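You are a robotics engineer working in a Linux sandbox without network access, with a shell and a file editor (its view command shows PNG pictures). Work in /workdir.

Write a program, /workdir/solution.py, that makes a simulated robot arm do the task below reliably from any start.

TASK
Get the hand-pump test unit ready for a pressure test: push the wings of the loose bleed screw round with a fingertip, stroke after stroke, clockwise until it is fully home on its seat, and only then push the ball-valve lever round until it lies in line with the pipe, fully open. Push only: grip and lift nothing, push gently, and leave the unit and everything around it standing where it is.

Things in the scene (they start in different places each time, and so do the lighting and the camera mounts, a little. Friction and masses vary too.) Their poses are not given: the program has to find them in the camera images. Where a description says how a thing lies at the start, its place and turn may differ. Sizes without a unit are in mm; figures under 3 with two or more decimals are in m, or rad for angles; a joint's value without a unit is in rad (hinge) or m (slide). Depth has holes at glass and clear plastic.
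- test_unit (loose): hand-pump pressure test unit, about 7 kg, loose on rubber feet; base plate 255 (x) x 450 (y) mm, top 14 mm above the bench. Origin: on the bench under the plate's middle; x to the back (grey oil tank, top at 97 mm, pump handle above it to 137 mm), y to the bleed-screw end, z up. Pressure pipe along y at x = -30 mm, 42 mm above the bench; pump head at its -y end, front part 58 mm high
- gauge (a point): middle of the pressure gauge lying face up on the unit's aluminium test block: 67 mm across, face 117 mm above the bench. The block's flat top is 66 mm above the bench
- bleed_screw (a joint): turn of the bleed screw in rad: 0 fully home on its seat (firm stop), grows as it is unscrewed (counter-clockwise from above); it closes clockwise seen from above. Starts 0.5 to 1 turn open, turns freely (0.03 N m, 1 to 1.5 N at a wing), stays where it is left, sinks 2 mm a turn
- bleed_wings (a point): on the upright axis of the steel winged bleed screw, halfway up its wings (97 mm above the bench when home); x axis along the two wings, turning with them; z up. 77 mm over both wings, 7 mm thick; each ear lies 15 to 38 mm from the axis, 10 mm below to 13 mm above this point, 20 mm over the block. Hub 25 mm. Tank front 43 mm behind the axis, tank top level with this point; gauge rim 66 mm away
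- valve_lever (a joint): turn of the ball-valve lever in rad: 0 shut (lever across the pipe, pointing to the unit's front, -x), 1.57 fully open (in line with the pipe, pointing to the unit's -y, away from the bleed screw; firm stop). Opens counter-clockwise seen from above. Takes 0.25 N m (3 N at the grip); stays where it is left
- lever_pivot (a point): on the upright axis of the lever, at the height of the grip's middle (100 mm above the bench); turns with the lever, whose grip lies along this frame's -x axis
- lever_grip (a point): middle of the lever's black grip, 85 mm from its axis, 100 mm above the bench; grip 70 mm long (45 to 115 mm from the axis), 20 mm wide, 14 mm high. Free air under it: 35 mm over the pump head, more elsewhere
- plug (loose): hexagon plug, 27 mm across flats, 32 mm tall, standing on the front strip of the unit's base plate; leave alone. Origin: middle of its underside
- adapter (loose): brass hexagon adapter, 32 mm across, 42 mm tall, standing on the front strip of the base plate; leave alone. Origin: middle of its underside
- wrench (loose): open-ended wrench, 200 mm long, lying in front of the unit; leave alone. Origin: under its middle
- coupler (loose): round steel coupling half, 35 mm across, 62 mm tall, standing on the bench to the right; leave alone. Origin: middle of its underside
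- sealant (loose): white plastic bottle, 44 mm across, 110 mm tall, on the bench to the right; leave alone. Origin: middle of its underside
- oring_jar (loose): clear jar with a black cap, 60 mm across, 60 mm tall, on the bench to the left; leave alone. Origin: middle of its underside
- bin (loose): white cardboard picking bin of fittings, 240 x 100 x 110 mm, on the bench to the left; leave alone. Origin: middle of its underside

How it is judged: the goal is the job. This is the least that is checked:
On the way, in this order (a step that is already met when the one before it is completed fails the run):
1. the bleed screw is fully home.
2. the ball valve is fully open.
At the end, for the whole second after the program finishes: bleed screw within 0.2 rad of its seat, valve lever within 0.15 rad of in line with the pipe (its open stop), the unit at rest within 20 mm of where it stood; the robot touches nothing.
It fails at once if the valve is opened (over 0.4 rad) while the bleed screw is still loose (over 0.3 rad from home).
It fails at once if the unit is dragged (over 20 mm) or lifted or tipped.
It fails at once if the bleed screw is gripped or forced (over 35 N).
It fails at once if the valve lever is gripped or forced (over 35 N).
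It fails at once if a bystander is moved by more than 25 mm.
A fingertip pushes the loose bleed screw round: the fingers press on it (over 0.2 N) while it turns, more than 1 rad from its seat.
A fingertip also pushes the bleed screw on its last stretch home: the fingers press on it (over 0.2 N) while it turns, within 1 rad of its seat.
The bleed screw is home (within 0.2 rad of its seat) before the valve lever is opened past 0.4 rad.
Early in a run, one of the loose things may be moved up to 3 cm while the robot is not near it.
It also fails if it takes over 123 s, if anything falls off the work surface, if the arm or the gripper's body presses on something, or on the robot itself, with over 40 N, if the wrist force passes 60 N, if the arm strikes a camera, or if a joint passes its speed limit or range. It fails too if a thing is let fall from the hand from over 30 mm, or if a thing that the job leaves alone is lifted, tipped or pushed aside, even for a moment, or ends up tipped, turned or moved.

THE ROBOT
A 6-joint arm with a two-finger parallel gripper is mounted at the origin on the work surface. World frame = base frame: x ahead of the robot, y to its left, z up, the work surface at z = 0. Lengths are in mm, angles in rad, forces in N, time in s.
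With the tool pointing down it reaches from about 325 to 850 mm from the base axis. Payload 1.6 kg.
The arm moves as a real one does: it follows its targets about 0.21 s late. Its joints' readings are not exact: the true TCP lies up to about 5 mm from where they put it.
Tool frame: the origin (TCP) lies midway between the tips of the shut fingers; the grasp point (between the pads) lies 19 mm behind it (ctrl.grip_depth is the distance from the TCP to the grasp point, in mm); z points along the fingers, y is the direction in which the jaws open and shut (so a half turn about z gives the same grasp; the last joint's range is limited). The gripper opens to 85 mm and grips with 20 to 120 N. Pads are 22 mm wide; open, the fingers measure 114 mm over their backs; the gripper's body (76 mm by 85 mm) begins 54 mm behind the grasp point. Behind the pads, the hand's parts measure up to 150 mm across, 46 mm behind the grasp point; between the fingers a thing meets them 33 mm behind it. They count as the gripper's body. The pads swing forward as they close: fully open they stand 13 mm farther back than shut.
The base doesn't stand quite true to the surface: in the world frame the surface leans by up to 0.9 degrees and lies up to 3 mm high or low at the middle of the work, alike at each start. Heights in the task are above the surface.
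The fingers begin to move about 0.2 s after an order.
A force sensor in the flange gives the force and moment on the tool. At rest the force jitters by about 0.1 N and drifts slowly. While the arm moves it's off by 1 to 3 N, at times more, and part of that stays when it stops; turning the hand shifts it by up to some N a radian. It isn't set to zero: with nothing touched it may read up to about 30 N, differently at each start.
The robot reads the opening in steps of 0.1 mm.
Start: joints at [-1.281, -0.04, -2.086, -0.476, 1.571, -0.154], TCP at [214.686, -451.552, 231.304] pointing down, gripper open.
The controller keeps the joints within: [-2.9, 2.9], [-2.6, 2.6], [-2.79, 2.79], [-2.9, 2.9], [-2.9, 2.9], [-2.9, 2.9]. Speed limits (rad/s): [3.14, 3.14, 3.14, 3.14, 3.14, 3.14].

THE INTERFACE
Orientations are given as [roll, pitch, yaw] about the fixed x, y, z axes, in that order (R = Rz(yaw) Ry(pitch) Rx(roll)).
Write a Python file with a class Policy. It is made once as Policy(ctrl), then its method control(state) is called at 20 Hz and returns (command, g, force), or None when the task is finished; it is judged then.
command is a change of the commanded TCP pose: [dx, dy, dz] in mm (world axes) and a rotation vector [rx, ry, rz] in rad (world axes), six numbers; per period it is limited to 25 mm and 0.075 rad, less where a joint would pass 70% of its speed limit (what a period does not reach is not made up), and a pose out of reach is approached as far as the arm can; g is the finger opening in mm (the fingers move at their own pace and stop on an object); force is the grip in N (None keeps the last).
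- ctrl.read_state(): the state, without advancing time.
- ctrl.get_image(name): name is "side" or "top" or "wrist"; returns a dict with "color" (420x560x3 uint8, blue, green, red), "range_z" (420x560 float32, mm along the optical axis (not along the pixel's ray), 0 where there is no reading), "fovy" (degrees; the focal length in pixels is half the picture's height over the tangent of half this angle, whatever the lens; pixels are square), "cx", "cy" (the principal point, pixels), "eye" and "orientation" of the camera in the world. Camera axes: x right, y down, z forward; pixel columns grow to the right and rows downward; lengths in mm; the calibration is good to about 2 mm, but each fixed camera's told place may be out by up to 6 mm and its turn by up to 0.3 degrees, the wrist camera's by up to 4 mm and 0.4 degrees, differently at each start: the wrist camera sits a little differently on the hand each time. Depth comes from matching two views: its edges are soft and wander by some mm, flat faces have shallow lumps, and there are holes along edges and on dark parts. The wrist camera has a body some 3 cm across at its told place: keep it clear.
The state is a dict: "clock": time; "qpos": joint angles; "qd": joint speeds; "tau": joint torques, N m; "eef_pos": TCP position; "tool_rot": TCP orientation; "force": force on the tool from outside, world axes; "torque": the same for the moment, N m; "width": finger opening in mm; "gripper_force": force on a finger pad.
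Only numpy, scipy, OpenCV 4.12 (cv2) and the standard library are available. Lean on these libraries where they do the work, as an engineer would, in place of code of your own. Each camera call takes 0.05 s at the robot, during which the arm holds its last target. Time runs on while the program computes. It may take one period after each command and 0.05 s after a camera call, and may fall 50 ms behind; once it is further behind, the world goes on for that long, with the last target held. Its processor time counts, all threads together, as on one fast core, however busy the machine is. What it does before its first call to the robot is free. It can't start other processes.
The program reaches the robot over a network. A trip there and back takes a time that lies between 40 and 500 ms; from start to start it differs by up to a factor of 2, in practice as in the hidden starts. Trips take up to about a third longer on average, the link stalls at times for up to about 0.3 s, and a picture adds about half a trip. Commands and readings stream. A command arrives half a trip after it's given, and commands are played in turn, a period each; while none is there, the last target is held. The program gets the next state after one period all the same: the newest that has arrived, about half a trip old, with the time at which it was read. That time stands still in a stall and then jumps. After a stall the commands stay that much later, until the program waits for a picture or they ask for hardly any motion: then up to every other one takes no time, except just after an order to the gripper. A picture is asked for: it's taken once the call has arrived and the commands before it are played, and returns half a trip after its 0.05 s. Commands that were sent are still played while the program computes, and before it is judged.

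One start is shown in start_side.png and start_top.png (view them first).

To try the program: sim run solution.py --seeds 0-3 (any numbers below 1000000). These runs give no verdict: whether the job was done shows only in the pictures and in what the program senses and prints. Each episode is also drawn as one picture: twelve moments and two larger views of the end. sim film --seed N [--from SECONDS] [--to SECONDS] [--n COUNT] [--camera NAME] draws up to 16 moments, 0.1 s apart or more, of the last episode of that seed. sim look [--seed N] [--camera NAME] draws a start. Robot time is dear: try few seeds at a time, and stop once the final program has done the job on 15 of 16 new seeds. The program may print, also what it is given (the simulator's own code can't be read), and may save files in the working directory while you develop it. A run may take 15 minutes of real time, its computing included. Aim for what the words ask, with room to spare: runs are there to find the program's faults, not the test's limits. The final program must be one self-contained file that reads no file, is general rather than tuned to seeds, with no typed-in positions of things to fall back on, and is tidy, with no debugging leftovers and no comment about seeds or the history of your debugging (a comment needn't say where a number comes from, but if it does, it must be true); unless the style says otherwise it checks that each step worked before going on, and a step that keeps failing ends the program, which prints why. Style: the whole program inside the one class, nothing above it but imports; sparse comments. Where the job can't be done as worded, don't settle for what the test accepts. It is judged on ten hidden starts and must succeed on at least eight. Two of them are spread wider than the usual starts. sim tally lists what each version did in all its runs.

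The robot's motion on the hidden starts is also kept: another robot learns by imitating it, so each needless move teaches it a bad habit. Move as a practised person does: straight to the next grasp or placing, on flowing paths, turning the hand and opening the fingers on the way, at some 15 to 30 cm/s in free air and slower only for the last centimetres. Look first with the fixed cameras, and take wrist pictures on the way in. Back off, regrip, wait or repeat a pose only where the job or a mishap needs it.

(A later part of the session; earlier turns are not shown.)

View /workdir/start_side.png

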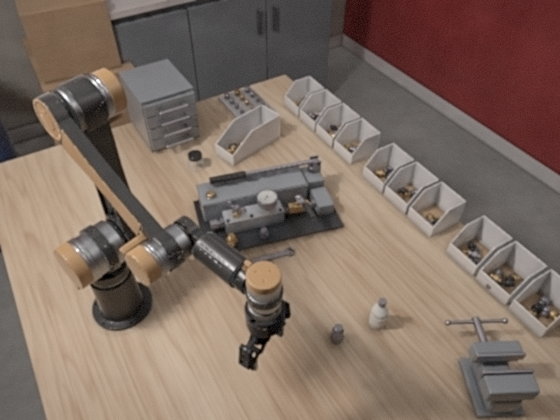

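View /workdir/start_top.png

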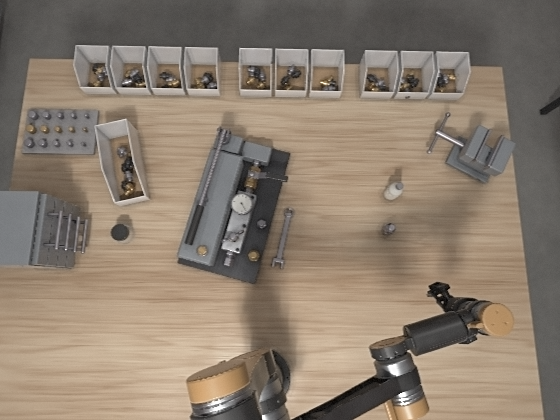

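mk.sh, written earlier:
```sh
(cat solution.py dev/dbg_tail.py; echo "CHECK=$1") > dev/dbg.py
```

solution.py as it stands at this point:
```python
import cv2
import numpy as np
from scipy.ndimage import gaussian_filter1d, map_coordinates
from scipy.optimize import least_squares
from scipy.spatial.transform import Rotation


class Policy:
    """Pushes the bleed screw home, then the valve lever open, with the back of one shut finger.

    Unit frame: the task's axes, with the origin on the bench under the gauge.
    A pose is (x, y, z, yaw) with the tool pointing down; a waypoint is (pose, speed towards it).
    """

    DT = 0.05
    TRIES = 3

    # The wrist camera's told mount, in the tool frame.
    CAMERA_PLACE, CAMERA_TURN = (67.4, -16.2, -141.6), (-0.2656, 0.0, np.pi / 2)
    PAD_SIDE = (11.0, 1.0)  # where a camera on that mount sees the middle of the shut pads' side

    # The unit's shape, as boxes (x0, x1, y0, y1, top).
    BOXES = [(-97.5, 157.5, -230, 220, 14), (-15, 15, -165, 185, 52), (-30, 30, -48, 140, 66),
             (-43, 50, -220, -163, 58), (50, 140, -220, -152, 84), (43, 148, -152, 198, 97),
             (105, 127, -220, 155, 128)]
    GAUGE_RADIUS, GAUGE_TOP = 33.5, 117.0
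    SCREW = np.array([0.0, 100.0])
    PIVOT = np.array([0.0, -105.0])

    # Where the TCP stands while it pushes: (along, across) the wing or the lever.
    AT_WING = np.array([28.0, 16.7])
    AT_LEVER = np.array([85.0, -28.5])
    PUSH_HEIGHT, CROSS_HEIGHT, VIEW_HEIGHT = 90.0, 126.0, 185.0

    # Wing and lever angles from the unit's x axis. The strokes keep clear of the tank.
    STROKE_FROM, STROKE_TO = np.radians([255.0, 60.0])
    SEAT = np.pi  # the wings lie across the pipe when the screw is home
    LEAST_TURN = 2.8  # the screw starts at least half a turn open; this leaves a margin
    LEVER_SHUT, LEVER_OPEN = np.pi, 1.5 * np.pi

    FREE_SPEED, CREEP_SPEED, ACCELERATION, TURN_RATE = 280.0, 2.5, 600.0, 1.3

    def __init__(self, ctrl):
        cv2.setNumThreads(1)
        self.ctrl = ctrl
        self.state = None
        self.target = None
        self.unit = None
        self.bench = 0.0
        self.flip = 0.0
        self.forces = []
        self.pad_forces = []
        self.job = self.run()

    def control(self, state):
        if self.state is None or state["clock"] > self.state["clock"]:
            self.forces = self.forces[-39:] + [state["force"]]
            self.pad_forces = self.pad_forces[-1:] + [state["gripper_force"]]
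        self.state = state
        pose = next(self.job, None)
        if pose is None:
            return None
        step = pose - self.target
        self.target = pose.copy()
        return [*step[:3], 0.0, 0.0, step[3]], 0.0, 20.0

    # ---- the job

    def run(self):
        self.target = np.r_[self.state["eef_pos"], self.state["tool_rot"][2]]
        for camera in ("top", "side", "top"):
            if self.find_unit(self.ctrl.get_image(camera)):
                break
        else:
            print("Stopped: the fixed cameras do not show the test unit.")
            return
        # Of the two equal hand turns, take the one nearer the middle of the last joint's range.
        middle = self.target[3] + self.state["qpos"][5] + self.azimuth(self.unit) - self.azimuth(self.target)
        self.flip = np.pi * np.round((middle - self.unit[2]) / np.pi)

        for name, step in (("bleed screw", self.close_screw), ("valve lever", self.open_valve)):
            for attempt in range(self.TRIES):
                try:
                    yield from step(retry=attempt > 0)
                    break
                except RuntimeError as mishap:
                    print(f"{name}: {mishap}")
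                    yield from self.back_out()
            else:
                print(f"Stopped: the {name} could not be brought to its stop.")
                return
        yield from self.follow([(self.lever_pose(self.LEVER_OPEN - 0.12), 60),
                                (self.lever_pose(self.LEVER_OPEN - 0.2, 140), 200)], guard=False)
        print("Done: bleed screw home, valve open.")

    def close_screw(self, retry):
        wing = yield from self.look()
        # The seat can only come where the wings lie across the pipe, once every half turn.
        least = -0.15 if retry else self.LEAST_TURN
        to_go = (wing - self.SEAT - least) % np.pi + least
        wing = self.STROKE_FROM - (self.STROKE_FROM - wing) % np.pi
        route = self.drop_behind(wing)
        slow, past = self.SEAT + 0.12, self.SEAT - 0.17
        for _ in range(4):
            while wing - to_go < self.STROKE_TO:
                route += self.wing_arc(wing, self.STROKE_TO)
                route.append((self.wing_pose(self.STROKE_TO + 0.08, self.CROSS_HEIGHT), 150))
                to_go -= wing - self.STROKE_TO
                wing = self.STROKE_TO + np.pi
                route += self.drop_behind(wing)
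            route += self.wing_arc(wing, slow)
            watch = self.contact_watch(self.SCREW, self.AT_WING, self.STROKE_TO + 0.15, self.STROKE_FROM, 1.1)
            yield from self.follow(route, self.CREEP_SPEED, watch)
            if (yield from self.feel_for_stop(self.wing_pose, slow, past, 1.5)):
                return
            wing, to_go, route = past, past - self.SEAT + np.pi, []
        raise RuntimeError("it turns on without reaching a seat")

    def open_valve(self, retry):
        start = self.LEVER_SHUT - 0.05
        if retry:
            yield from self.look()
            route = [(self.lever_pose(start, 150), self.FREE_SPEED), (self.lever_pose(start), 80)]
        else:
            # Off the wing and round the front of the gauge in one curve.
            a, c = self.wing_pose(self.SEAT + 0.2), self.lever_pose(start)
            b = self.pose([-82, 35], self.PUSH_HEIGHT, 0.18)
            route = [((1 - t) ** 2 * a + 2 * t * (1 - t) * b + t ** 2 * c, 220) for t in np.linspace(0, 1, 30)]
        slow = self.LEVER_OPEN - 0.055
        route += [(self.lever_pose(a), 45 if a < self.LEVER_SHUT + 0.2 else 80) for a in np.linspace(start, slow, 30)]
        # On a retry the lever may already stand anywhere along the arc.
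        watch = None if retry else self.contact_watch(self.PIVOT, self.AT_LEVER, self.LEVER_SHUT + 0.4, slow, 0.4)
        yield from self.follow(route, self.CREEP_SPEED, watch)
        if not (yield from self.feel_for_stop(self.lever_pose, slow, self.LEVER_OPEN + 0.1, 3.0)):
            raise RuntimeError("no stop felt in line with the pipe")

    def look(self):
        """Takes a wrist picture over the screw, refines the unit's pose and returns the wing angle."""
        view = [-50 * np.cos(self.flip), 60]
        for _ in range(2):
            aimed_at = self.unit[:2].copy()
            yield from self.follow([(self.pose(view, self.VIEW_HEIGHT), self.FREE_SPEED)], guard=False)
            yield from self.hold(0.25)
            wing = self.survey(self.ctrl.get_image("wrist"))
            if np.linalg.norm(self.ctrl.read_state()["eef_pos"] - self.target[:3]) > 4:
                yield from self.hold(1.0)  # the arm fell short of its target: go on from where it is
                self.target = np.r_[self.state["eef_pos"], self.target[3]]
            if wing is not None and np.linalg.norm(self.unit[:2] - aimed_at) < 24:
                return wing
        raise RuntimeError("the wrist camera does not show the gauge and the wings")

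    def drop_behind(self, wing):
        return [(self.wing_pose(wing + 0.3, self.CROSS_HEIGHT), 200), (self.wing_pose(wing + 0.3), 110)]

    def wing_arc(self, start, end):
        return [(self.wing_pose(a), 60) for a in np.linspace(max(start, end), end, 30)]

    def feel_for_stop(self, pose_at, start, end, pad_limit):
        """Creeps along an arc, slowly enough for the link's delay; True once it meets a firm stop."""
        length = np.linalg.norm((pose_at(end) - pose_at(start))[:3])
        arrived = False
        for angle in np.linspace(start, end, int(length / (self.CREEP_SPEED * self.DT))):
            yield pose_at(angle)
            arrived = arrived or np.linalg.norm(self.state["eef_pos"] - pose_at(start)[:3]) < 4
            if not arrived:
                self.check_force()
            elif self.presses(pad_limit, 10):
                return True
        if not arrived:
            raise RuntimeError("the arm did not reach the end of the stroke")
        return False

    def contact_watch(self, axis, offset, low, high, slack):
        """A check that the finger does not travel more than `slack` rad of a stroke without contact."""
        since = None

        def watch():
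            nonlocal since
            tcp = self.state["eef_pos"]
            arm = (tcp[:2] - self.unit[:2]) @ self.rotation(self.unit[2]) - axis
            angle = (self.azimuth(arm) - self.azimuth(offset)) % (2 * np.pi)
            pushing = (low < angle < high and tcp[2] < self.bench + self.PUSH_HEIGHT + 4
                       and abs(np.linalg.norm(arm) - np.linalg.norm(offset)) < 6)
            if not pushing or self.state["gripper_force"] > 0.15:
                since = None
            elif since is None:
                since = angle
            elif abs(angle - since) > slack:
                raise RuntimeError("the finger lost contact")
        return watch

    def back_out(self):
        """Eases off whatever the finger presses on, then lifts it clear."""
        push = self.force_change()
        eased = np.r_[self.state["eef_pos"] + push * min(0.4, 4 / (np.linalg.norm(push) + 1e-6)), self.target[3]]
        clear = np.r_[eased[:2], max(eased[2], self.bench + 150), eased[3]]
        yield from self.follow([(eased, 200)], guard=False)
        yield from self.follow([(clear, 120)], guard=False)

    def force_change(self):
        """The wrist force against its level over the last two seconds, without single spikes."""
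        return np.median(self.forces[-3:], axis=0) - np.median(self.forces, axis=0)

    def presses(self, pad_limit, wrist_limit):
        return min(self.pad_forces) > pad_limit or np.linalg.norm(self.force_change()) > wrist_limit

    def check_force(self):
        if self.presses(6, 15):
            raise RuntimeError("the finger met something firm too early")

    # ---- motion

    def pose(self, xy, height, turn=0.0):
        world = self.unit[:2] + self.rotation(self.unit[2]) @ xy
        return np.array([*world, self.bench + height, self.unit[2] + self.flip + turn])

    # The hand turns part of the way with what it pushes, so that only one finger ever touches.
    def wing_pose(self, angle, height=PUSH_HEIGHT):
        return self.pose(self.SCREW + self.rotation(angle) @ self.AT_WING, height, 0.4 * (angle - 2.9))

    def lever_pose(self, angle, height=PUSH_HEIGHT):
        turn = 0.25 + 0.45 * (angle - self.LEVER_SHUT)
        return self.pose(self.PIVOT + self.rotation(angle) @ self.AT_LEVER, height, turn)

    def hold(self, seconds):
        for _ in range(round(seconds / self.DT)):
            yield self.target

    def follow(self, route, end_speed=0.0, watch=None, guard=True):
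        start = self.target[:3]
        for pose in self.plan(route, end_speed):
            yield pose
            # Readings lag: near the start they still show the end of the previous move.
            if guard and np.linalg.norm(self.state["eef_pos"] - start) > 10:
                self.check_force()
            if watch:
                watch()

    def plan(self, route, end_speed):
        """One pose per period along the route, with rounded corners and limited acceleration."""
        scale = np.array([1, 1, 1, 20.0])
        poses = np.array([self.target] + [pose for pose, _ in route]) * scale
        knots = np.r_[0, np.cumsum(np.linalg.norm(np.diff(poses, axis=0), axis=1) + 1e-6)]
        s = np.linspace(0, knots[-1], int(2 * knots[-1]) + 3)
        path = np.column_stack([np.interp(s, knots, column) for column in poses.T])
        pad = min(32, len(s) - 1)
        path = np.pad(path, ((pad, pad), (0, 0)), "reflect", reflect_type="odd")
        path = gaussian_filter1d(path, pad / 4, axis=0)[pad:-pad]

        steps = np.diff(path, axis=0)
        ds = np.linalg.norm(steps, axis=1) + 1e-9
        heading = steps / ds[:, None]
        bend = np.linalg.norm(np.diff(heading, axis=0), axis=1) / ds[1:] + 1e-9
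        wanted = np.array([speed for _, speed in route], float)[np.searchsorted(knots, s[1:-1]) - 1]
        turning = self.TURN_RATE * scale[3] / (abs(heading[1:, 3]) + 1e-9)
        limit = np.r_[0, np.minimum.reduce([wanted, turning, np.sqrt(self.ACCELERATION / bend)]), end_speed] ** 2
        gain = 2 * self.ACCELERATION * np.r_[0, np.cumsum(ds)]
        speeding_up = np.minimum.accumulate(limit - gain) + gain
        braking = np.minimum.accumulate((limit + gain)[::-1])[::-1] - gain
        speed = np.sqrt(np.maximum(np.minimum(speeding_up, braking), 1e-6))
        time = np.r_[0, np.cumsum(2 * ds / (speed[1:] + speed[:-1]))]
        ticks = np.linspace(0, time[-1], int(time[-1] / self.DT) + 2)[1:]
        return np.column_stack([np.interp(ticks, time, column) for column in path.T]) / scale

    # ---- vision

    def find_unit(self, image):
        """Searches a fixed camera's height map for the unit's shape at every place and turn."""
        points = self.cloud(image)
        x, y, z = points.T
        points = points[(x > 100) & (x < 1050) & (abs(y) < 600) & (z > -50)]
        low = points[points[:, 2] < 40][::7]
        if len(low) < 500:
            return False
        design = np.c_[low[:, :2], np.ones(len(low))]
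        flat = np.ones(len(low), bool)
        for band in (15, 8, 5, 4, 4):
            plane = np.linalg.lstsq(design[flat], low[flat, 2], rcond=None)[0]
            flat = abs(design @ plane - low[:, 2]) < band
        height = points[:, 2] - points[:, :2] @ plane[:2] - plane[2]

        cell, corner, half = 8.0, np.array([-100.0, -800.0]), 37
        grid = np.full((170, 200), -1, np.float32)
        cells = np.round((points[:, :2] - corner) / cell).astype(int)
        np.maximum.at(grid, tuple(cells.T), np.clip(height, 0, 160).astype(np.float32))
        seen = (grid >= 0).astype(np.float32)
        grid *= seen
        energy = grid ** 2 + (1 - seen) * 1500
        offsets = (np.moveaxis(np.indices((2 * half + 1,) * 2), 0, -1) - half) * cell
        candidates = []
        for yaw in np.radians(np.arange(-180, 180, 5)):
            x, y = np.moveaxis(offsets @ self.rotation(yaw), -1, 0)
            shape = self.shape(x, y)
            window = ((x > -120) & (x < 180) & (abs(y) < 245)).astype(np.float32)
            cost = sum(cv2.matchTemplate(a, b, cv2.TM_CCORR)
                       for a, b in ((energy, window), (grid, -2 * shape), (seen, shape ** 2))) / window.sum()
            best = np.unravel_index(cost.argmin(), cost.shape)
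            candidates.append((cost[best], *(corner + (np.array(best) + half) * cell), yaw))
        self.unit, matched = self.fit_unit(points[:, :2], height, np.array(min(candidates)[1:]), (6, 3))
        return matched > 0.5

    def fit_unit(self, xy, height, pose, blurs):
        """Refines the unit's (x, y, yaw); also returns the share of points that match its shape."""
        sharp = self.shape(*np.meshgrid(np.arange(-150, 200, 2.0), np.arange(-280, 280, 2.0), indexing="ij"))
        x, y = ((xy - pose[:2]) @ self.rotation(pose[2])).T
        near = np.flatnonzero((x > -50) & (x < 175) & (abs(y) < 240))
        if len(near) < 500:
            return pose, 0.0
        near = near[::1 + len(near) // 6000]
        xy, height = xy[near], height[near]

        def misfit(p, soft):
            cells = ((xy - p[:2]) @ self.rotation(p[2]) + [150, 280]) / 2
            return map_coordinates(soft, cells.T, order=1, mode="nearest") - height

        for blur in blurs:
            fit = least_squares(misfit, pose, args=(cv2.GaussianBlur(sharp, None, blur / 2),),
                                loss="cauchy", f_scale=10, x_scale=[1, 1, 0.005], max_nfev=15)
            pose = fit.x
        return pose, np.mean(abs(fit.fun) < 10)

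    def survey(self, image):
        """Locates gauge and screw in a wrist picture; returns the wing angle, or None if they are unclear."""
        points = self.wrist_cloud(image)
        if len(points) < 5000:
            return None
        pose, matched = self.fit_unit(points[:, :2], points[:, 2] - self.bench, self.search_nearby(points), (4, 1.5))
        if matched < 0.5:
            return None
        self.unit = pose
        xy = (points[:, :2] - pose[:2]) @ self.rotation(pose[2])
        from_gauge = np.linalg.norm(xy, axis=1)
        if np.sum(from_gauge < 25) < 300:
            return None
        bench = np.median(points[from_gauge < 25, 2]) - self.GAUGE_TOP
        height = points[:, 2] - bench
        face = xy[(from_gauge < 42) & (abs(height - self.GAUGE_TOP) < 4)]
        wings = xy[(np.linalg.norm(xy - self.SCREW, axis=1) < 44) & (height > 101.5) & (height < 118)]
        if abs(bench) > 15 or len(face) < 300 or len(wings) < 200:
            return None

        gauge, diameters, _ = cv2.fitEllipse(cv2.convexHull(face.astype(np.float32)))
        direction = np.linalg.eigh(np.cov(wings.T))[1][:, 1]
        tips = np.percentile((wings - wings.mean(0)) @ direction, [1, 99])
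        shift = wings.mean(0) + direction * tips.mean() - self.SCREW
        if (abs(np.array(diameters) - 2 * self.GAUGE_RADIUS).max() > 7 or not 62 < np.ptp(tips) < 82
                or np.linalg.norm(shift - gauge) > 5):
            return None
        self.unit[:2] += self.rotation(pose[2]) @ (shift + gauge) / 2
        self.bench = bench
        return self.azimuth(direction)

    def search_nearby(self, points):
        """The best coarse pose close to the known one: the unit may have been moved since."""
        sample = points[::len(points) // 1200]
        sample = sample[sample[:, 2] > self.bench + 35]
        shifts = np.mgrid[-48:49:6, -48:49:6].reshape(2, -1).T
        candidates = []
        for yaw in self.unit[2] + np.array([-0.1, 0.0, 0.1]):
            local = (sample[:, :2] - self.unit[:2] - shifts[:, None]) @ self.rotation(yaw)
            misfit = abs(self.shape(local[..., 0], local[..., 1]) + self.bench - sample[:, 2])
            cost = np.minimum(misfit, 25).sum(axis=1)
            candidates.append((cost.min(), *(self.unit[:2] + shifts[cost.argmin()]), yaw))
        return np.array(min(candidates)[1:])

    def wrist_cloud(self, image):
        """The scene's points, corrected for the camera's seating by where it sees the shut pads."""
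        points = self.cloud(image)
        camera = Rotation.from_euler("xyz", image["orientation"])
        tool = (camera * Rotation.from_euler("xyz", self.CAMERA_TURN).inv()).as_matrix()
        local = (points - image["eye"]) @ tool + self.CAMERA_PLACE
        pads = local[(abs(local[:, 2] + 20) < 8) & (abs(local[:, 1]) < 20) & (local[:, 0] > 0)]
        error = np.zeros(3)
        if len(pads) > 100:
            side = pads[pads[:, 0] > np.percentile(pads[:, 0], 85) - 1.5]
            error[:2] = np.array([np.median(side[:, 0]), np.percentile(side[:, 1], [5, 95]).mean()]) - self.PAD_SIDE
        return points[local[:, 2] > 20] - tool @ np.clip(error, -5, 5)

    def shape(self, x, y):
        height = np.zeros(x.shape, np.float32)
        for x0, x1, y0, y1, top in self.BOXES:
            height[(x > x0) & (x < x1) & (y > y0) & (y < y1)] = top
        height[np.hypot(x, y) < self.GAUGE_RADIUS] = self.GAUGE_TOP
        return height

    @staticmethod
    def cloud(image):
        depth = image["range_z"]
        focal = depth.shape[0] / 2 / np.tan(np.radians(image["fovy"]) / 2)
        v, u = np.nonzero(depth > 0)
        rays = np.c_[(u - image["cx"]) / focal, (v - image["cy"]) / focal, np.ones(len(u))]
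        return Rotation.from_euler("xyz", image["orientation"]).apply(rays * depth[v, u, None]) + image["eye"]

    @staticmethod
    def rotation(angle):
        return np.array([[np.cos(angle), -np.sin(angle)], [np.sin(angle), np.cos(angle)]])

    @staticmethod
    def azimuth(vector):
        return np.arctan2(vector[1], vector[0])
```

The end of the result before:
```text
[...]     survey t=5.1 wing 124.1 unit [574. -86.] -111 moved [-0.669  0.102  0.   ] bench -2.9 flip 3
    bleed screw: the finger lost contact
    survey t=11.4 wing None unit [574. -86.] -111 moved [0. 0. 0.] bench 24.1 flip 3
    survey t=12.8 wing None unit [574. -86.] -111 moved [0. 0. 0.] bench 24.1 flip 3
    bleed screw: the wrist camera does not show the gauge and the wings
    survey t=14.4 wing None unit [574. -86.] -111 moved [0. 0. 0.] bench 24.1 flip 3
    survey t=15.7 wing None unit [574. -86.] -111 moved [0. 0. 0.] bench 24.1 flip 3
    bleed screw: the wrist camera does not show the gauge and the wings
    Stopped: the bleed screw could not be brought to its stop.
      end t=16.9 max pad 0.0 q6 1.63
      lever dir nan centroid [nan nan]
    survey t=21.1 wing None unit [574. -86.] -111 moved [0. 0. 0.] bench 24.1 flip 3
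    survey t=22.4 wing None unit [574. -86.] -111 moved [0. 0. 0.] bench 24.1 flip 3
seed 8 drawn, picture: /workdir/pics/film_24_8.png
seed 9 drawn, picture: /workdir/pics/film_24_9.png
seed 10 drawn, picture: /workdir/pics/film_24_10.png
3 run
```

```bash
cd /workdir; python3 - <<'E'
s=open('solution.py').read()
def R(a,b):
    global s
    assert a in s,a
    s=s.replace(a,b)
R('points[:, 2] - self.bench, self.search','points[:, 2], self.search')
R('sample[:, 2] > self.bench + 35','sample[:, 2] > 35')
R(' + self.bench - sample',' - sample')
open('solution.py','w').write(s)
E
sed -n '/^B2=/,$p' dev/fault.py > dev/ft.py; sh dev/mk.sh True; cat dev/dbg.py dev/ft.py > dev/fault.py; sim run dev/fault.py --seeds 9-10
```

```text
seed 9: ran (41.9 s, 0.63 s of it while the program computed)
  peaks (forces smoothed over 0.04 s; joint_speed as a share of its limit): {'wrist_N': 15.21, 'joint_speed': 0.39}
  printed:
    survey t=2.6 wing 28.5 unit [493. -95.] 167 moved [18.661 16.532  0.02 ] bench -0.4 flip -3
    survey t=4.0 wing 29.4 unit [493. -95.] 167 moved [ 0.717  0.074 -0.005] bench -0.3 flip -3
    bleed screw: the finger lost contact
    survey t=9.3 wing 29.4 unit [493. -95.] 167 moved [-0.381  0.037  0.003] bench -0.4 flip -3
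      stop False t=15.4 angle 172.4 pad 0.5
      stop True t=21.3 angle 179.6 pad 2.0
    valve lever: the finger lost contact
    survey t=27.5 wing 179.4 unit [493. -95.] 167 moved [ 0.447 -0.032 -0.003] bench -0.3 flip -3
      stop True t=35.6 angle 270.6 pad 3.5
    Done: bleed screw home, valve open.
      end t=36.4 max pad 6.9 q6 0.88
      lever dir 90.3 centroid [ -3.6 -81.2]
    survey t=39.8 wing 179.4 unit [493. -95.] 167 moved [-0.318 -0.15  -0.002] bench -0.4 flip -3
seed 10: ran (52.67 s, 0.59 s of it while the program computed)
  peaks (forces smoothed over 0.04 s; joint_speed as a share of its limit): {'wrist_N': 19.22, 'joint_speed': 0.41}
  printed:
    survey t=3.3 wing 123.5 unit [575. -86.] -111 moved [-2.7645e+01 -1.8084e+01  1.2000e-02] bench -2.8 flip 3
    survey t=5.1 wing 124.1 unit [574. -86.] -111 moved [-0.667  0.105  0.   ] bench -2.9 flip 3
    bleed screw: the finger lost contact
    survey t=11.4 wing 123.5 unit [574. -86.] -111 moved [-0.112 -0.071  0.002] bench -2.7 flip 3
      stop False t=20.7 angle 173.2 pad 0.6
      stop True t=26.7 angle 179.6 pad 2.2
      stop False t=35.8 angle 274.2 pad 0.0
    valve lever: no stop felt in line with the pipe
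    survey t=38.3 wing 179.8 unit [574. -87.] -110 moved [-0.265 -0.279  0.002] bench -2.8 flip 3
      stop True t=45.6 angle 269.0 pad 3.5
    Done: bleed screw home, valve open.
      end t=46.3 max pad 8.3 q6 2.41
      lever dir 89.5 centroid [ -4.4 -80.6]
    survey t=50.1 wing 180.0 unit [574. -86.] -111 moved [ 0.454  0.314 -0.003] bench -2.9 flip 3
seed 9 drawn, picture: /workdir/pics/film_26_9.png
seed 10 drawn, picture: /workdir/pics/film_26_10.png
2 run
```

```bash
cd /workdir; sed -i 's/280.0, 2.5, 600.0/280.0, 2.0, 600.0/; s/self.SEAT - 0.17/self.SEAT - 0.22/; s/self.LEVER_OPEN + 0.1, 3.0/self.LEVER_OPEN + 0.1, 2.7/' solution.py; sed -n 1,245p solution.py; sim run solution.py --seeds 100-107
```

```text
import cv2
import numpy as np
from scipy.ndimage import gaussian_filter1d, map_coordinates
from scipy.optimize import least_squares
from scipy.spatial.transform import Rotation


class Policy:
    """Pushes the bleed screw home, then the valve lever open, with the back of one shut finger.

    Unit frame: the task's axes, with the origin on the bench under the gauge.
    A pose is (x, y, z, yaw) with the tool pointing down; a waypoint is (pose, speed towards it).
    """

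    DT = 0.05
    TRIES = 3

    # The wrist camera's told mount, in the tool frame.
    CAMERA_PLACE, CAMERA_TURN = (67.4, -16.2, -141.6), (-0.2656, 0.0, np.pi / 2)
    PAD_SIDE = (11.0, 1.0)  # where a camera on that mount sees the middle of the shut pads' side

    # The unit's shape, as boxes (x0, x1, y0, y1, top).
    BOXES = [(-97.5, 157.5, -230, 220, 14), (-15, 15, -165, 185, 52), (-30, 30, -48, 140, 66),
             (-43, 50, -220, -163, 58), (50, 140, -220, -152, 84), (43, 148, -152, 198, 97),
             (105, 127, -220, 155, 128)]
    GAUGE_RADIUS, GAUGE_TOP = 33.5, 117.0
    SCREW = np.array([0.0, 100.0])
    PIVOT = np.array([0.0, -105.0])

    # Where the TCP stands while it pushes: (along, across) the wing or the lever.
    AT_WING = np.array([28.0, 16.7])
    AT_LEVER = np.array([85.0, -28.5])
    PUSH_HEIGHT, CROSS_HEIGHT, VIEW_HEIGHT = 90.0, 126.0, 185.0

    # Wing and lever angles from the unit's x axis. The strokes keep clear of the tank.
    STROKE_FROM, STROKE_TO = np.radians([255.0, 60.0])
    SEAT = np.pi  # the wings lie across the pipe when the screw is home
    LEAST_TURN = 2.8  # the screw starts at least half a turn open; this leaves a margin
    LEVER_SHUT, LEVER_OPEN = np.pi, 1.5 * np.pi

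    FREE_SPEED, CREEP_SPEED, ACCELERATION, TURN_RATE = 280.0, 2.0, 600.0, 1.3

    def __init__(self, ctrl):
        cv2.setNumThreads(1)
        self.ctrl = ctrl
        self.state = None
        self.target = None
        self.unit = None
        self.bench = 0.0
        self.flip = 0.0
        self.forces = []
        self.pad_forces = []
        self.job = self.run()

    def control(self, state):
        if self.state is None or state["clock"] > self.state["clock"]:
            self.forces = self.forces[-39:] + [state["force"]]
            self.pad_forces = self.pad_forces[-1:] + [state["gripper_force"]]
        self.state = state
        pose = next(self.job, None)
        if pose is None:
            return None
        step = pose - self.target
        self.target = pose.copy()
        return [*step[:3], 0.0, 0.0, step[3]], 0.0, 20.0

    # ---- the job

    def run(self):
        self.target = np.r_[self.state["eef_pos"], self.state["tool_rot"][2]]
        for camera in ("top", "side", "top"):
            if self.find_unit(self.ctrl.get_image(camera)):
                break
        else:
            print("Stopped: the fixed cameras do not show the test unit.")
            return
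        # Of the two equal hand turns, take the one nearer the middle of the last joint's range.
        middle = self.target[3] + self.state["qpos"][5] + self.azimuth(self.unit) - self.azimuth(self.target)
        self.flip = np.pi * np.round((middle - self.unit[2]) / np.pi)

        for name, step in (("bleed screw", self.close_screw), ("valve lever", self.open_valve)):
            for attempt in range(self.TRIES):
                try:
                    yield from step(retry=attempt > 0)
                    break
                except RuntimeError as mishap:
                    print(f"{name}: {mishap}")
                    yield from self.back_out()
            else:
                print(f"Stopped: the {name} could not be brought to its stop.")
                return
        yield from self.follow([(self.lever_pose(self.LEVER_OPEN - 0.12), 60),
                                (self.lever_pose(self.LEVER_OPEN - 0.2, 140), 200)], guard=False)
        print("Done: bleed screw home, valve open.")

    def close_screw(self, retry):
        wing = yield from self.look()
        # The seat can only come where the wings lie across the pipe, once every half turn.
        least = -0.15 if retry else self.LEAST_TURN
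        to_go = (wing - self.SEAT - least) % np.pi + least
        wing = self.STROKE_FROM - (self.STROKE_FROM - wing) % np.pi
        route = self.drop_behind(wing)
        slow, past = self.SEAT + 0.12, self.SEAT - 0.22
        for _ in range(4):
            while wing - to_go < self.STROKE_TO:
                route += self.wing_arc(wing, self.STROKE_TO)
                route.append((self.wing_pose(self.STROKE_TO + 0.08, self.CROSS_HEIGHT), 150))
                to_go -= wing - self.STROKE_TO
                wing = self.STROKE_TO + np.pi
                route += self.drop_behind(wing)
            route += self.wing_arc(wing, slow)
            watch = self.contact_watch(self.SCREW, self.AT_WING, self.STROKE_TO + 0.15, self.STROKE_FROM, 1.1)
            yield from self.follow(route, self.CREEP_SPEED, watch)
            if (yield from self.feel_for_stop(self.wing_pose, slow, past, 1.5)):
                return
            wing, to_go, route = past, past - self.SEAT + np.pi, []
        raise RuntimeError("it turns on without reaching a seat")

    def open_valve(self, retry):
        start = self.LEVER_SHUT - 0.05
        if retry:
            yield from self.look()
            route = [(self.lever_pose(start, 150), self.FREE_SPEED), (self.lever_pose(start), 80)]
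        else:
            # Off the wing and round the front of the gauge in one curve.
            a, c = self.wing_pose(self.SEAT + 0.2), self.lever_pose(start)
            b = self.pose([-82, 35], self.PUSH_HEIGHT, 0.18)
            route = [((1 - t) ** 2 * a + 2 * t * (1 - t) * b + t ** 2 * c, 220) for t in np.linspace(0, 1, 30)]
        slow = self.LEVER_OPEN - 0.055
        route += [(self.lever_pose(a), 45 if a < self.LEVER_SHUT + 0.2 else 80) for a in np.linspace(start, slow, 30)]
        # On a retry the lever may already stand anywhere along the arc.
        watch = None if retry else self.contact_watch(self.PIVOT, self.AT_LEVER, self.LEVER_SHUT + 0.4, slow, 0.4)
        yield from self.follow(route, self.CREEP_SPEED, watch)
        if not (yield from self.feel_for_stop(self.lever_pose, slow, self.LEVER_OPEN + 0.1, 2.7)):
            raise RuntimeError("no stop felt in line with the pipe")

    def look(self):
        """Takes a wrist picture over the screw, refines the unit's pose and returns the wing angle."""
        view = [-50 * np.cos(self.flip), 60]
        for _ in range(2):
            aimed_at = self.unit[:2].copy()
            yield from self.follow([(self.pose(view, self.VIEW_HEIGHT), self.FREE_SPEED)], guard=False)
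            yield from self.hold(0.25)
            wing = self.survey(self.ctrl.get_image("wrist"))
            if np.linalg.norm(self.ctrl.read_state()["eef_pos"] - self.target[:3]) > 4:
                yield from self.hold(1.0)  # the arm fell short of its target: go on from where it is
                self.target = np.r_[self.state["eef_pos"], self.target[3]]
            if wing is not None and np.linalg.norm(self.unit[:2] - aimed_at) < 24:
                return wing
        raise RuntimeError("the wrist camera does not show the gauge and the wings")

    def drop_behind(self, wing):
        return [(self.wing_pose(wing + 0.3, self.CROSS_HEIGHT), 200), (self.wing_pose(wing + 0.3), 110)]

    def wing_arc(self, start, end):
        return [(self.wing_pose(a), 60) for a in np.linspace(max(start, end), end, 30)]

    def feel_for_stop(self, pose_at, start, end, pad_limit):
        """Creeps along an arc, slowly enough for the link's delay; True once it meets a firm stop."""
        length = np.linalg.norm((pose_at(end) - pose_at(start))[:3])
        arrived = False
        for angle in np.linspace(start, end, int(length / (self.CREEP_SPEED * self.DT))):
            yield pose_at(angle)
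            arrived = arrived or np.linalg.norm(self.state["eef_pos"] - pose_at(start)[:3]) < 4
            if not arrived:
                self.check_force()
            elif self.presses(pad_limit, 10):
                return True
        if not arrived:
            raise RuntimeError("the arm did not reach the end of the stroke")
        return False

    def contact_watch(self, axis, offset, low, high, slack):
        """A check that the finger does not travel more than `slack` rad of a stroke without contact."""
        since = None

        def watch():
            nonlocal since
            tcp = self.state["eef_pos"]
            arm = (tcp[:2] - self.unit[:2]) @ self.rotation(self.unit[2]) - axis
            angle = (self.azimuth(arm) - self.azimuth(offset)) % (2 * np.pi)
            pushing = (low < angle < high and tcp[2] < self.bench + self.PUSH_HEIGHT + 4
                       and abs(np.linalg.norm(arm) - np.linalg.norm(offset)) < 6)
            if not pushing or self.state["gripper_force"] > 0.15:
                since = None
            elif since is None:
                since = angle
            elif abs(angle - since) > slack:
                raise RuntimeError("the finger lost contact")
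        return watch

    def back_out(self):
        """Eases off whatever the finger presses on, then lifts it clear."""
        push = self.force_change()
        eased = np.r_[self.state["eef_pos"] + push * min(0.4, 4 / (np.linalg.norm(push) + 1e-6)), self.target[3]]
        clear = np.r_[eased[:2], max(eased[2], self.bench + 150), eased[3]]
        yield from self.follow([(eased, 200)], guard=False)
        yield from self.follow([(clear, 120)], guard=False)

    def force_change(self):
        """The wrist force against its level over the last two seconds, without single spikes."""
        return np.median(self.forces[-3:], axis=0) - np.median(self.forces, axis=0)

    def presses(self, pad_limit, wrist_limit):
        return min(self.pad_forces) > pad_limit or np.linalg.norm(self.force_change()) > wrist_limit

    def check_force(self):
        if self.presses(6, 15):
            raise RuntimeError("the finger met something firm too early")

    # ---- motion

    def pose(self, xy, height, turn=0.0):
        world = self.unit[:2] + self.rotation(self.unit[2]) @ xy
        return np.array([*world, self.bench + height, self.unit[2] + self.flip + turn])

    # The hand turns part of the way with what it pushes, so that only one finger ever touches.
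    def wing_pose(self, angle, height=PUSH_HEIGHT):
        return self.pose(self.SCREW + self.rotation(angle) @ self.AT_WING, height, 0.4 * (angle - 2.9))

    def lever_pose(self, angle, height=PUSH_HEIGHT):
        turn = 0.25 + 0.45 * (angle - self.LEVER_SHUT)
        return self.pose(self.PIVOT + self.rotation(angle) @ self.AT_LEVER, height, turn)

    def hold(self, seconds):
        for _ in range(round(seconds / self.DT)):
            yield self.target

    def follow(self, route, end_speed=0.0, watch=None, guard=True):
        start = self.target[:3]
        for pose in self.plan(route, end_speed):
            yield pose
            # Readings lag: near the start they still show the end of the previous move.
            if guard and np.linalg.norm(self.state["eef_pos"] - start) > 10:
                self.check_force()
            if watch:
                watch()

    def plan(self, route, end_speed):
        """One pose per period along the route, with rounded corners and limited acceleration."""
        scale = np.array([1, 1, 1, 20.0])
        poses = np.array([self.target] + [pose for pose, _ in route]) * scale
        knots = np.r_[0, np.cumsum(np.linalg.norm(np.diff(poses, axis=0), axis=1) + 1e-6)]
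        s = np.linspace(0, knots[-1], int(2 * knots[-1]) + 3)
        path = np.column_stack([np.interp(s, knots, column) for column in poses.T])
seed 100: ran (22.77 s, 0.22 s of it while the program computed)
  peaks (forces smoothed over 0.04 s; joint_speed as a share of its limit): {'wrist_N': 18.39, 'joint_speed': 0.44}
  printed:
    Done: bleed screw home, valve open.
seed 101: ran (24.27 s, 0.17 s of it while the program computed)
  peaks (forces smoothed over 0.04 s; joint_speed as a share of its limit): {'wrist_N': 16.99, 'joint_speed': 0.44}
  printed:
    Done: bleed screw home, valve open.
seed 102: ran (24.47 s, 0.22 s of it while the program computed)
  peaks (forces smoothed over 0.04 s; joint_speed as a share of its limit): {'wrist_N': 13.09, 'joint_speed': 0.42}
  printed:
    Done: bleed screw home, valve open.
seed 103: ran (21.37 s, 0.15 s of it while the program computed)
  peaks (forces smoothed over 0.04 s; joint_speed as a share of its limit): {'wrist_N': 15.28, 'joint_speed': 0.44}
  printed:
    Done: bleed screw home, valve open.
seed 104: ran (25.48 s, 0.1 s of it while the program computed)
  peaks (forces smoothed over 0.04 s; joint_speed as a share of its limit): {'wrist_N': 14.74, 'joint_speed': 0.44}
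  printed:
    Done: bleed screw home, valve open.
seed 105: ran (23.45 s, 0.17 s of it while the program computed)
  peaks (forces smoothed over 0.04 s; joint_speed as a share of its limit): {'wrist_N': 9.57, 'joint_speed': 0.43}
  printed:
    Done: bleed screw home, valve open.
seed 106: ran (21.28 s, 0.2 s of it while the program computed)
  peaks (forces smoothed over 0.04 s; joint_speed as a share of its limit): {'wrist_N': 12.55, 'joint_speed': 0.41}
  printed:
    Done: bleed screw home, valve open.
seed 107: ran (23.73 s, 0.17 s of it while the program computed)
  peaks (forces smoothed over 0.04 s; joint_speed as a share of its limit): {'wrist_N': 18.11, 'joint_speed': 0.44}
  printed:
    Done: bleed screw home, valve open.
seed 100 drawn, picture: /workdir/pics/film_34_100.png
seed 101 drawn, picture: /workdir/pics/film_34_101.png
seed 102 drawn, picture: /workdir/pics/film_34_102.png
seed 103 drawn, picture: /workdir/pics/film_34_103.png
seed 104 drawn, picture: /workdir/pics/film_34_104.png
seed 105 drawn, picture: /workdir/pics/film_34_105.png
seed 106 drawn, picture: /workdir/pics/film_34_106.png
seed 107 drawn, picture: /workdir/pics/film_34_107.png
8 run
```

```bash
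cd /workdir; sim run solution.py --seeds 108-115 | grep -v drawn; python3 - <<'E'
import cv2,glob,numpy as np
ims=[]
for s in range(100,116):
    im=cv2.imread(glob.glob('pics/film_*_%d.png'%s)[0]);w=cv2.resize(im[675:,:600],(400,300));t=cv2.resize(im[675+70:675+340,600+130:600+430],(333,300),interpolation=cv2.INTER_CUBIC)
    a=np.hstack([w,t]);cv2.putText(a,str(s),(5,40),0,.8,(0,0,255),2);ims.append(a)
for k in (0,1): cv2.imwrite('pics/e%d.png'%k,np.vstack([np.hstack(ims[8*k+i:8*k+i+2]) for i in range(0,8,2)]))
E
sim tally | tail
```

View /workdir/pics/e0.png

View /workdir/pics/e1.png

```text
seed 108: ran (21.65 s, 0.28 s of it while the program computed)
  peaks (forces smoothed over 0.04 s; joint_speed as a share of its limit): {'wrist_N': 12.16, 'joint_speed': 0.44}
  printed:
    Done: bleed screw home, valve open.
seed 109: ran (25.12 s, 0.09 s of it while the program computed)
  peaks (forces smoothed over 0.04 s; joint_speed as a share of its limit): {'wrist_N': 10.93, 'joint_speed': 0.42}
  printed:
    Done: bleed screw home, valve open.
seed 110: ran (31.96 s, 0.26 s of it while the program computed)
  peaks (forces smoothed over 0.04 s; joint_speed as a share of its limit): {'wrist_N': 9.43, 'joint_speed': 0.37}
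  printed:
    Done: bleed screw home, valve open.
seed 111: ran (22.58 s, 0.21 s of it while the program computed)
  peaks (forces smoothed over 0.04 s; joint_speed as a share of its limit): {'wrist_N': 12.48, 'joint_speed': 0.4}
  printed:
    Done: bleed screw home, valve open.
seed 112: ran (24.83 s, 0.06 s of it while the program computed)
  peaks (forces smoothed over 0.04 s; joint_speed as a share of its limit): {'wrist_N': 12.05, 'joint_speed': 0.43}
  printed:
    Done: bleed screw home, valve open.
seed 113: ran (30.91 s, 0.19 s of it while the program computed)
  peaks (forces smoothed over 0.04 s; joint_speed as a share of its limit): {'wrist_N': 15.92, 'joint_speed': 0.44}
  printed:
    Done: bleed screw home, valve open.
seed 114: ran (23.9 s, 0.14 s of it while the program computed)
  peaks (forces smoothed over 0.04 s; joint_speed as a share of its limit): {'wrist_N': 13.88, 'joint_speed': 0.38}
  printed:
    Done: bleed screw home, valve open.
seed 115: ran (24.42 s, 0.05 s of it while the program computed)
  peaks (forces smoothed over 0.04 s; joint_speed as a share of its limit): {'wrist_N': 15.71, 'joint_speed': 0.44}
  printed:
    Done: bleed screw home, valve open.
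8 run
version 1, dev/grab.py: 6 runs, on seeds 0-5; peak wrist force 0 N, highest fall 0 mm, largest shift of a thing to be left alone 0 mm
version 2, dev/e1.py: 4 runs, on seeds 0-3; peak wrist force 1 N, highest fall 0 mm, largest shift of a thing to be left alone 0 mm
version 3, dev/e2.py: 3 runs, on seeds 0-2; peak wrist force 38 N, highest fall 0 mm, largest shift of a thing to be left alone 0 mm
version 4, dev/dbg.py: 3 runs, on seeds 0-2; peak wrist force 36 N, highest fall 0 mm, largest shift of a thing to be left alone 0 mm
version 5, dev/dbg.py: 5 runs, on seeds 3-7; peak wrist force 15 N, highest fall 0 mm, largest shift of a thing to be left alone 0 mm
version 6, dev/fault.py: 3 runs, on seeds 8-10; peak wrist force 2 N, highest fall 0 mm, largest shift of a thing to be left alone 0 mm
version 7, dev/fault.py: 2 runs, on seeds 9-10; peak wrist force 19 N, highest fall 0 mm, largest shift of a thing to be left alone 0 mm
version 8, solution.py as it stands: 16 runs, on seeds 100-115; peak wrist force 18 N, highest fall 0 mm, largest shift of a thing to be left alone 0 mm
```

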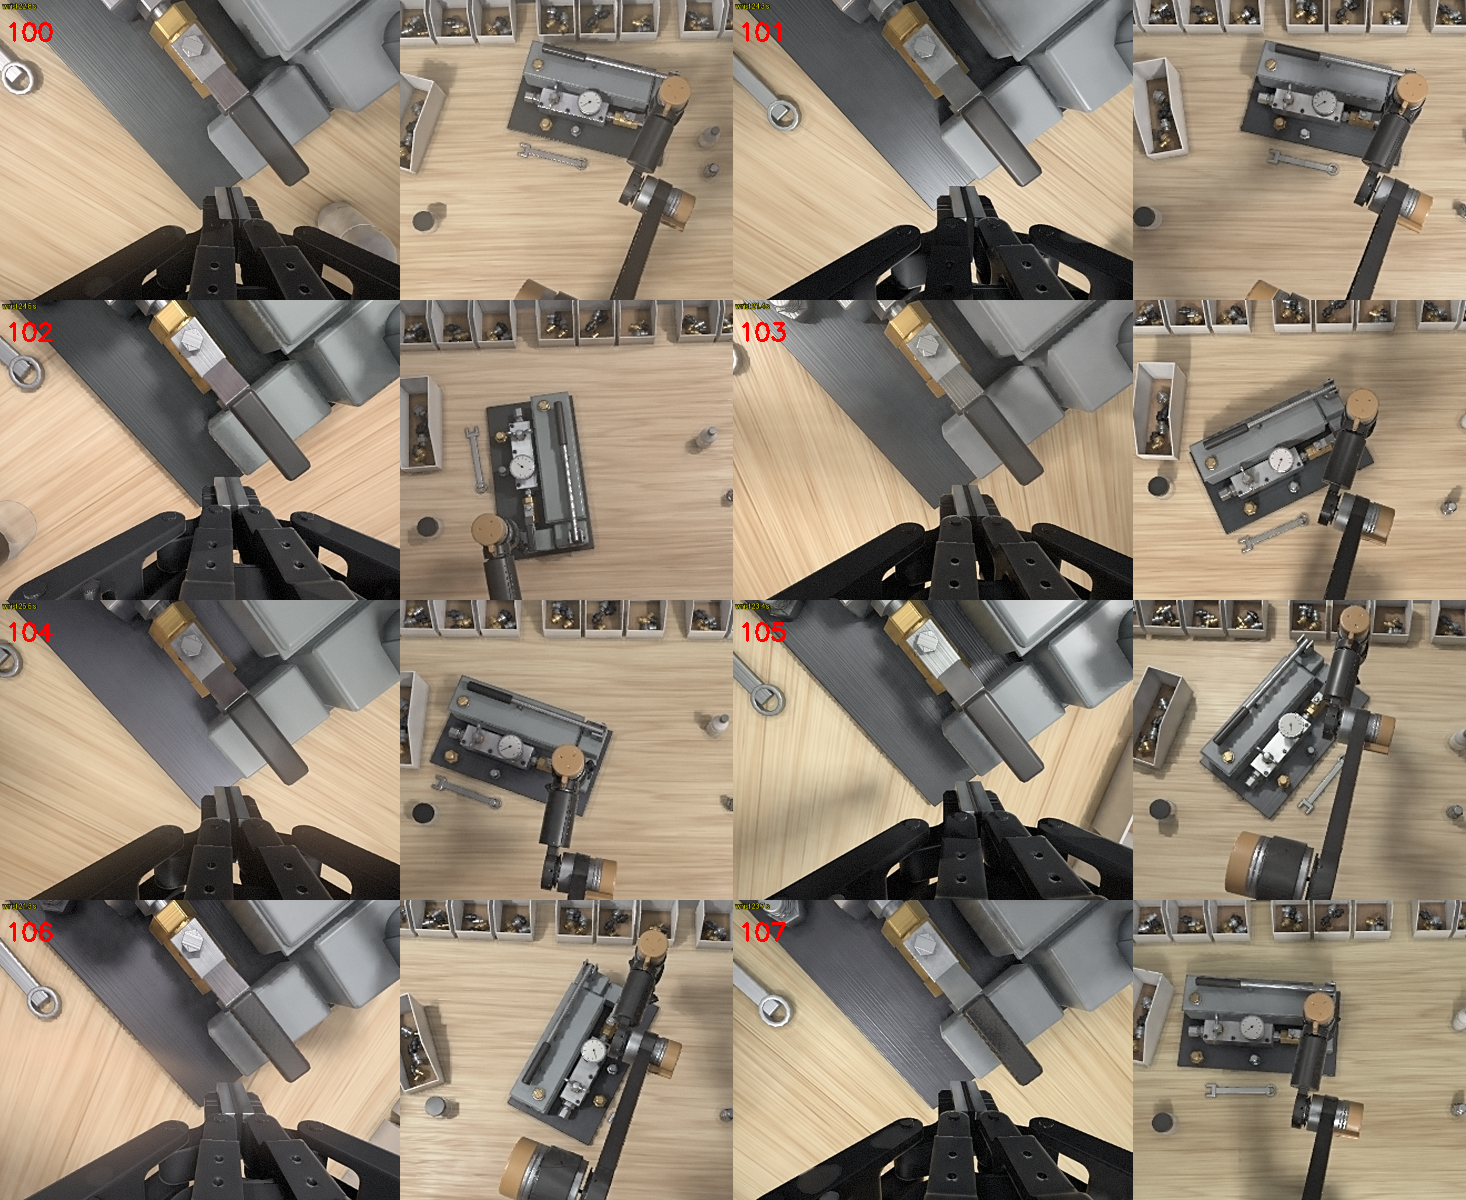

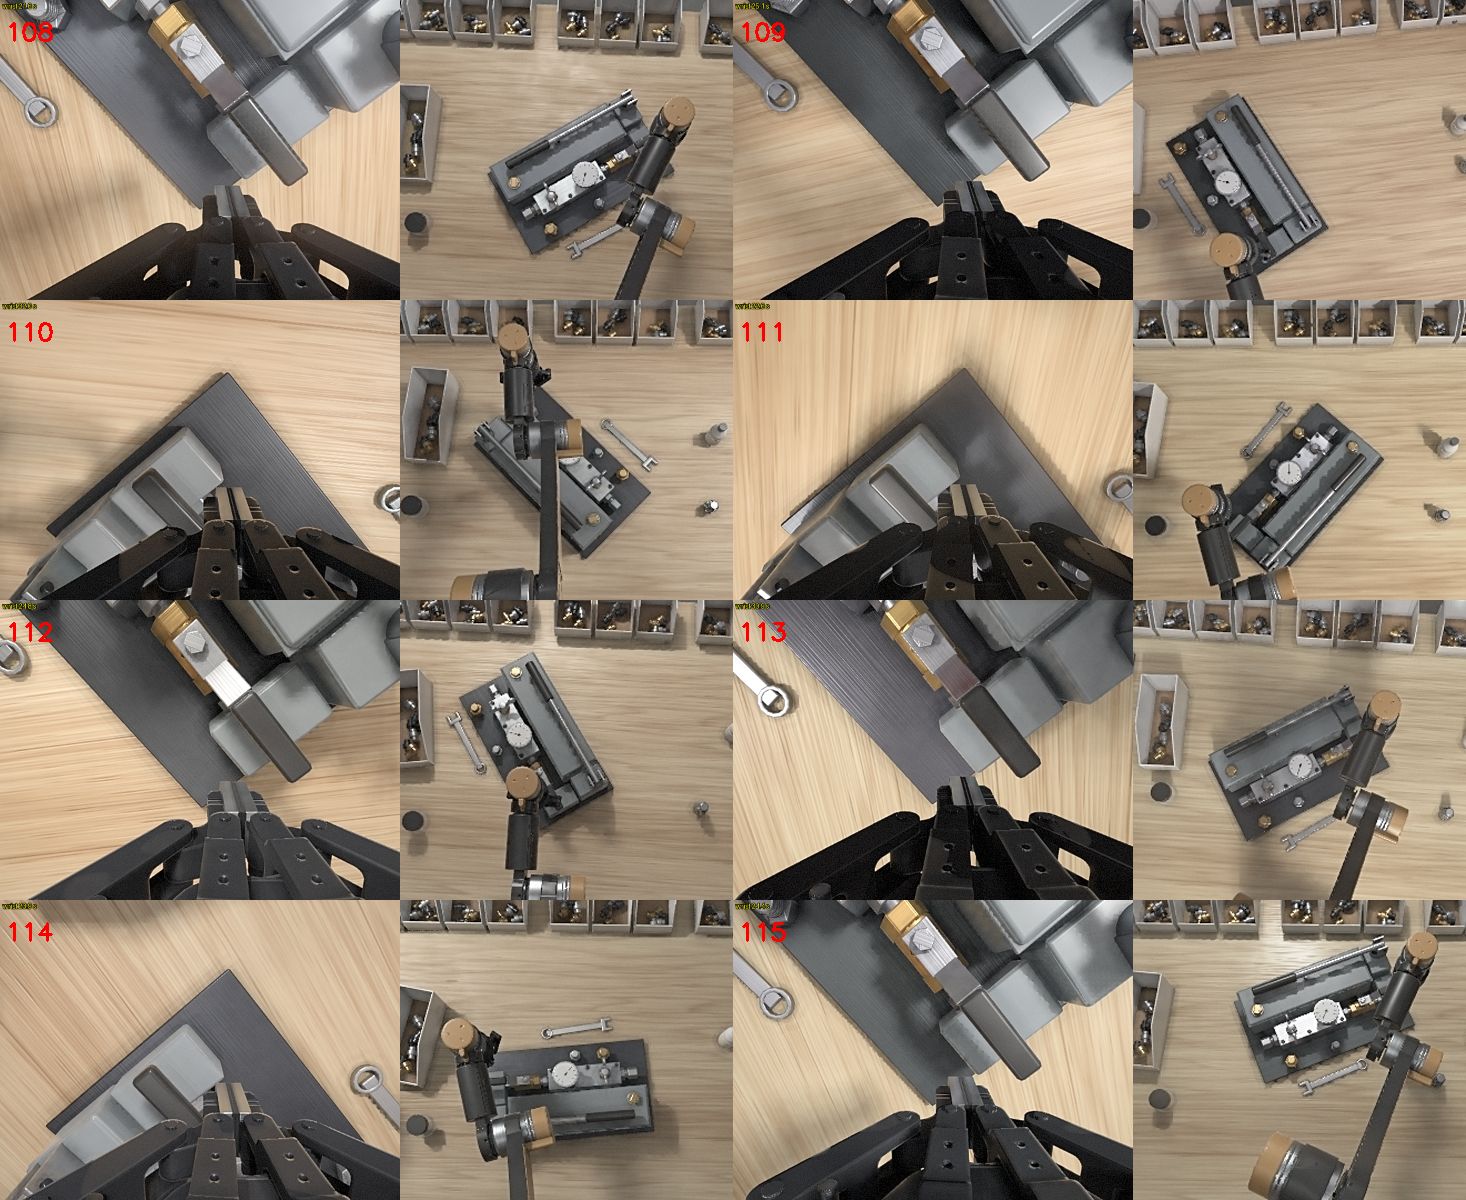

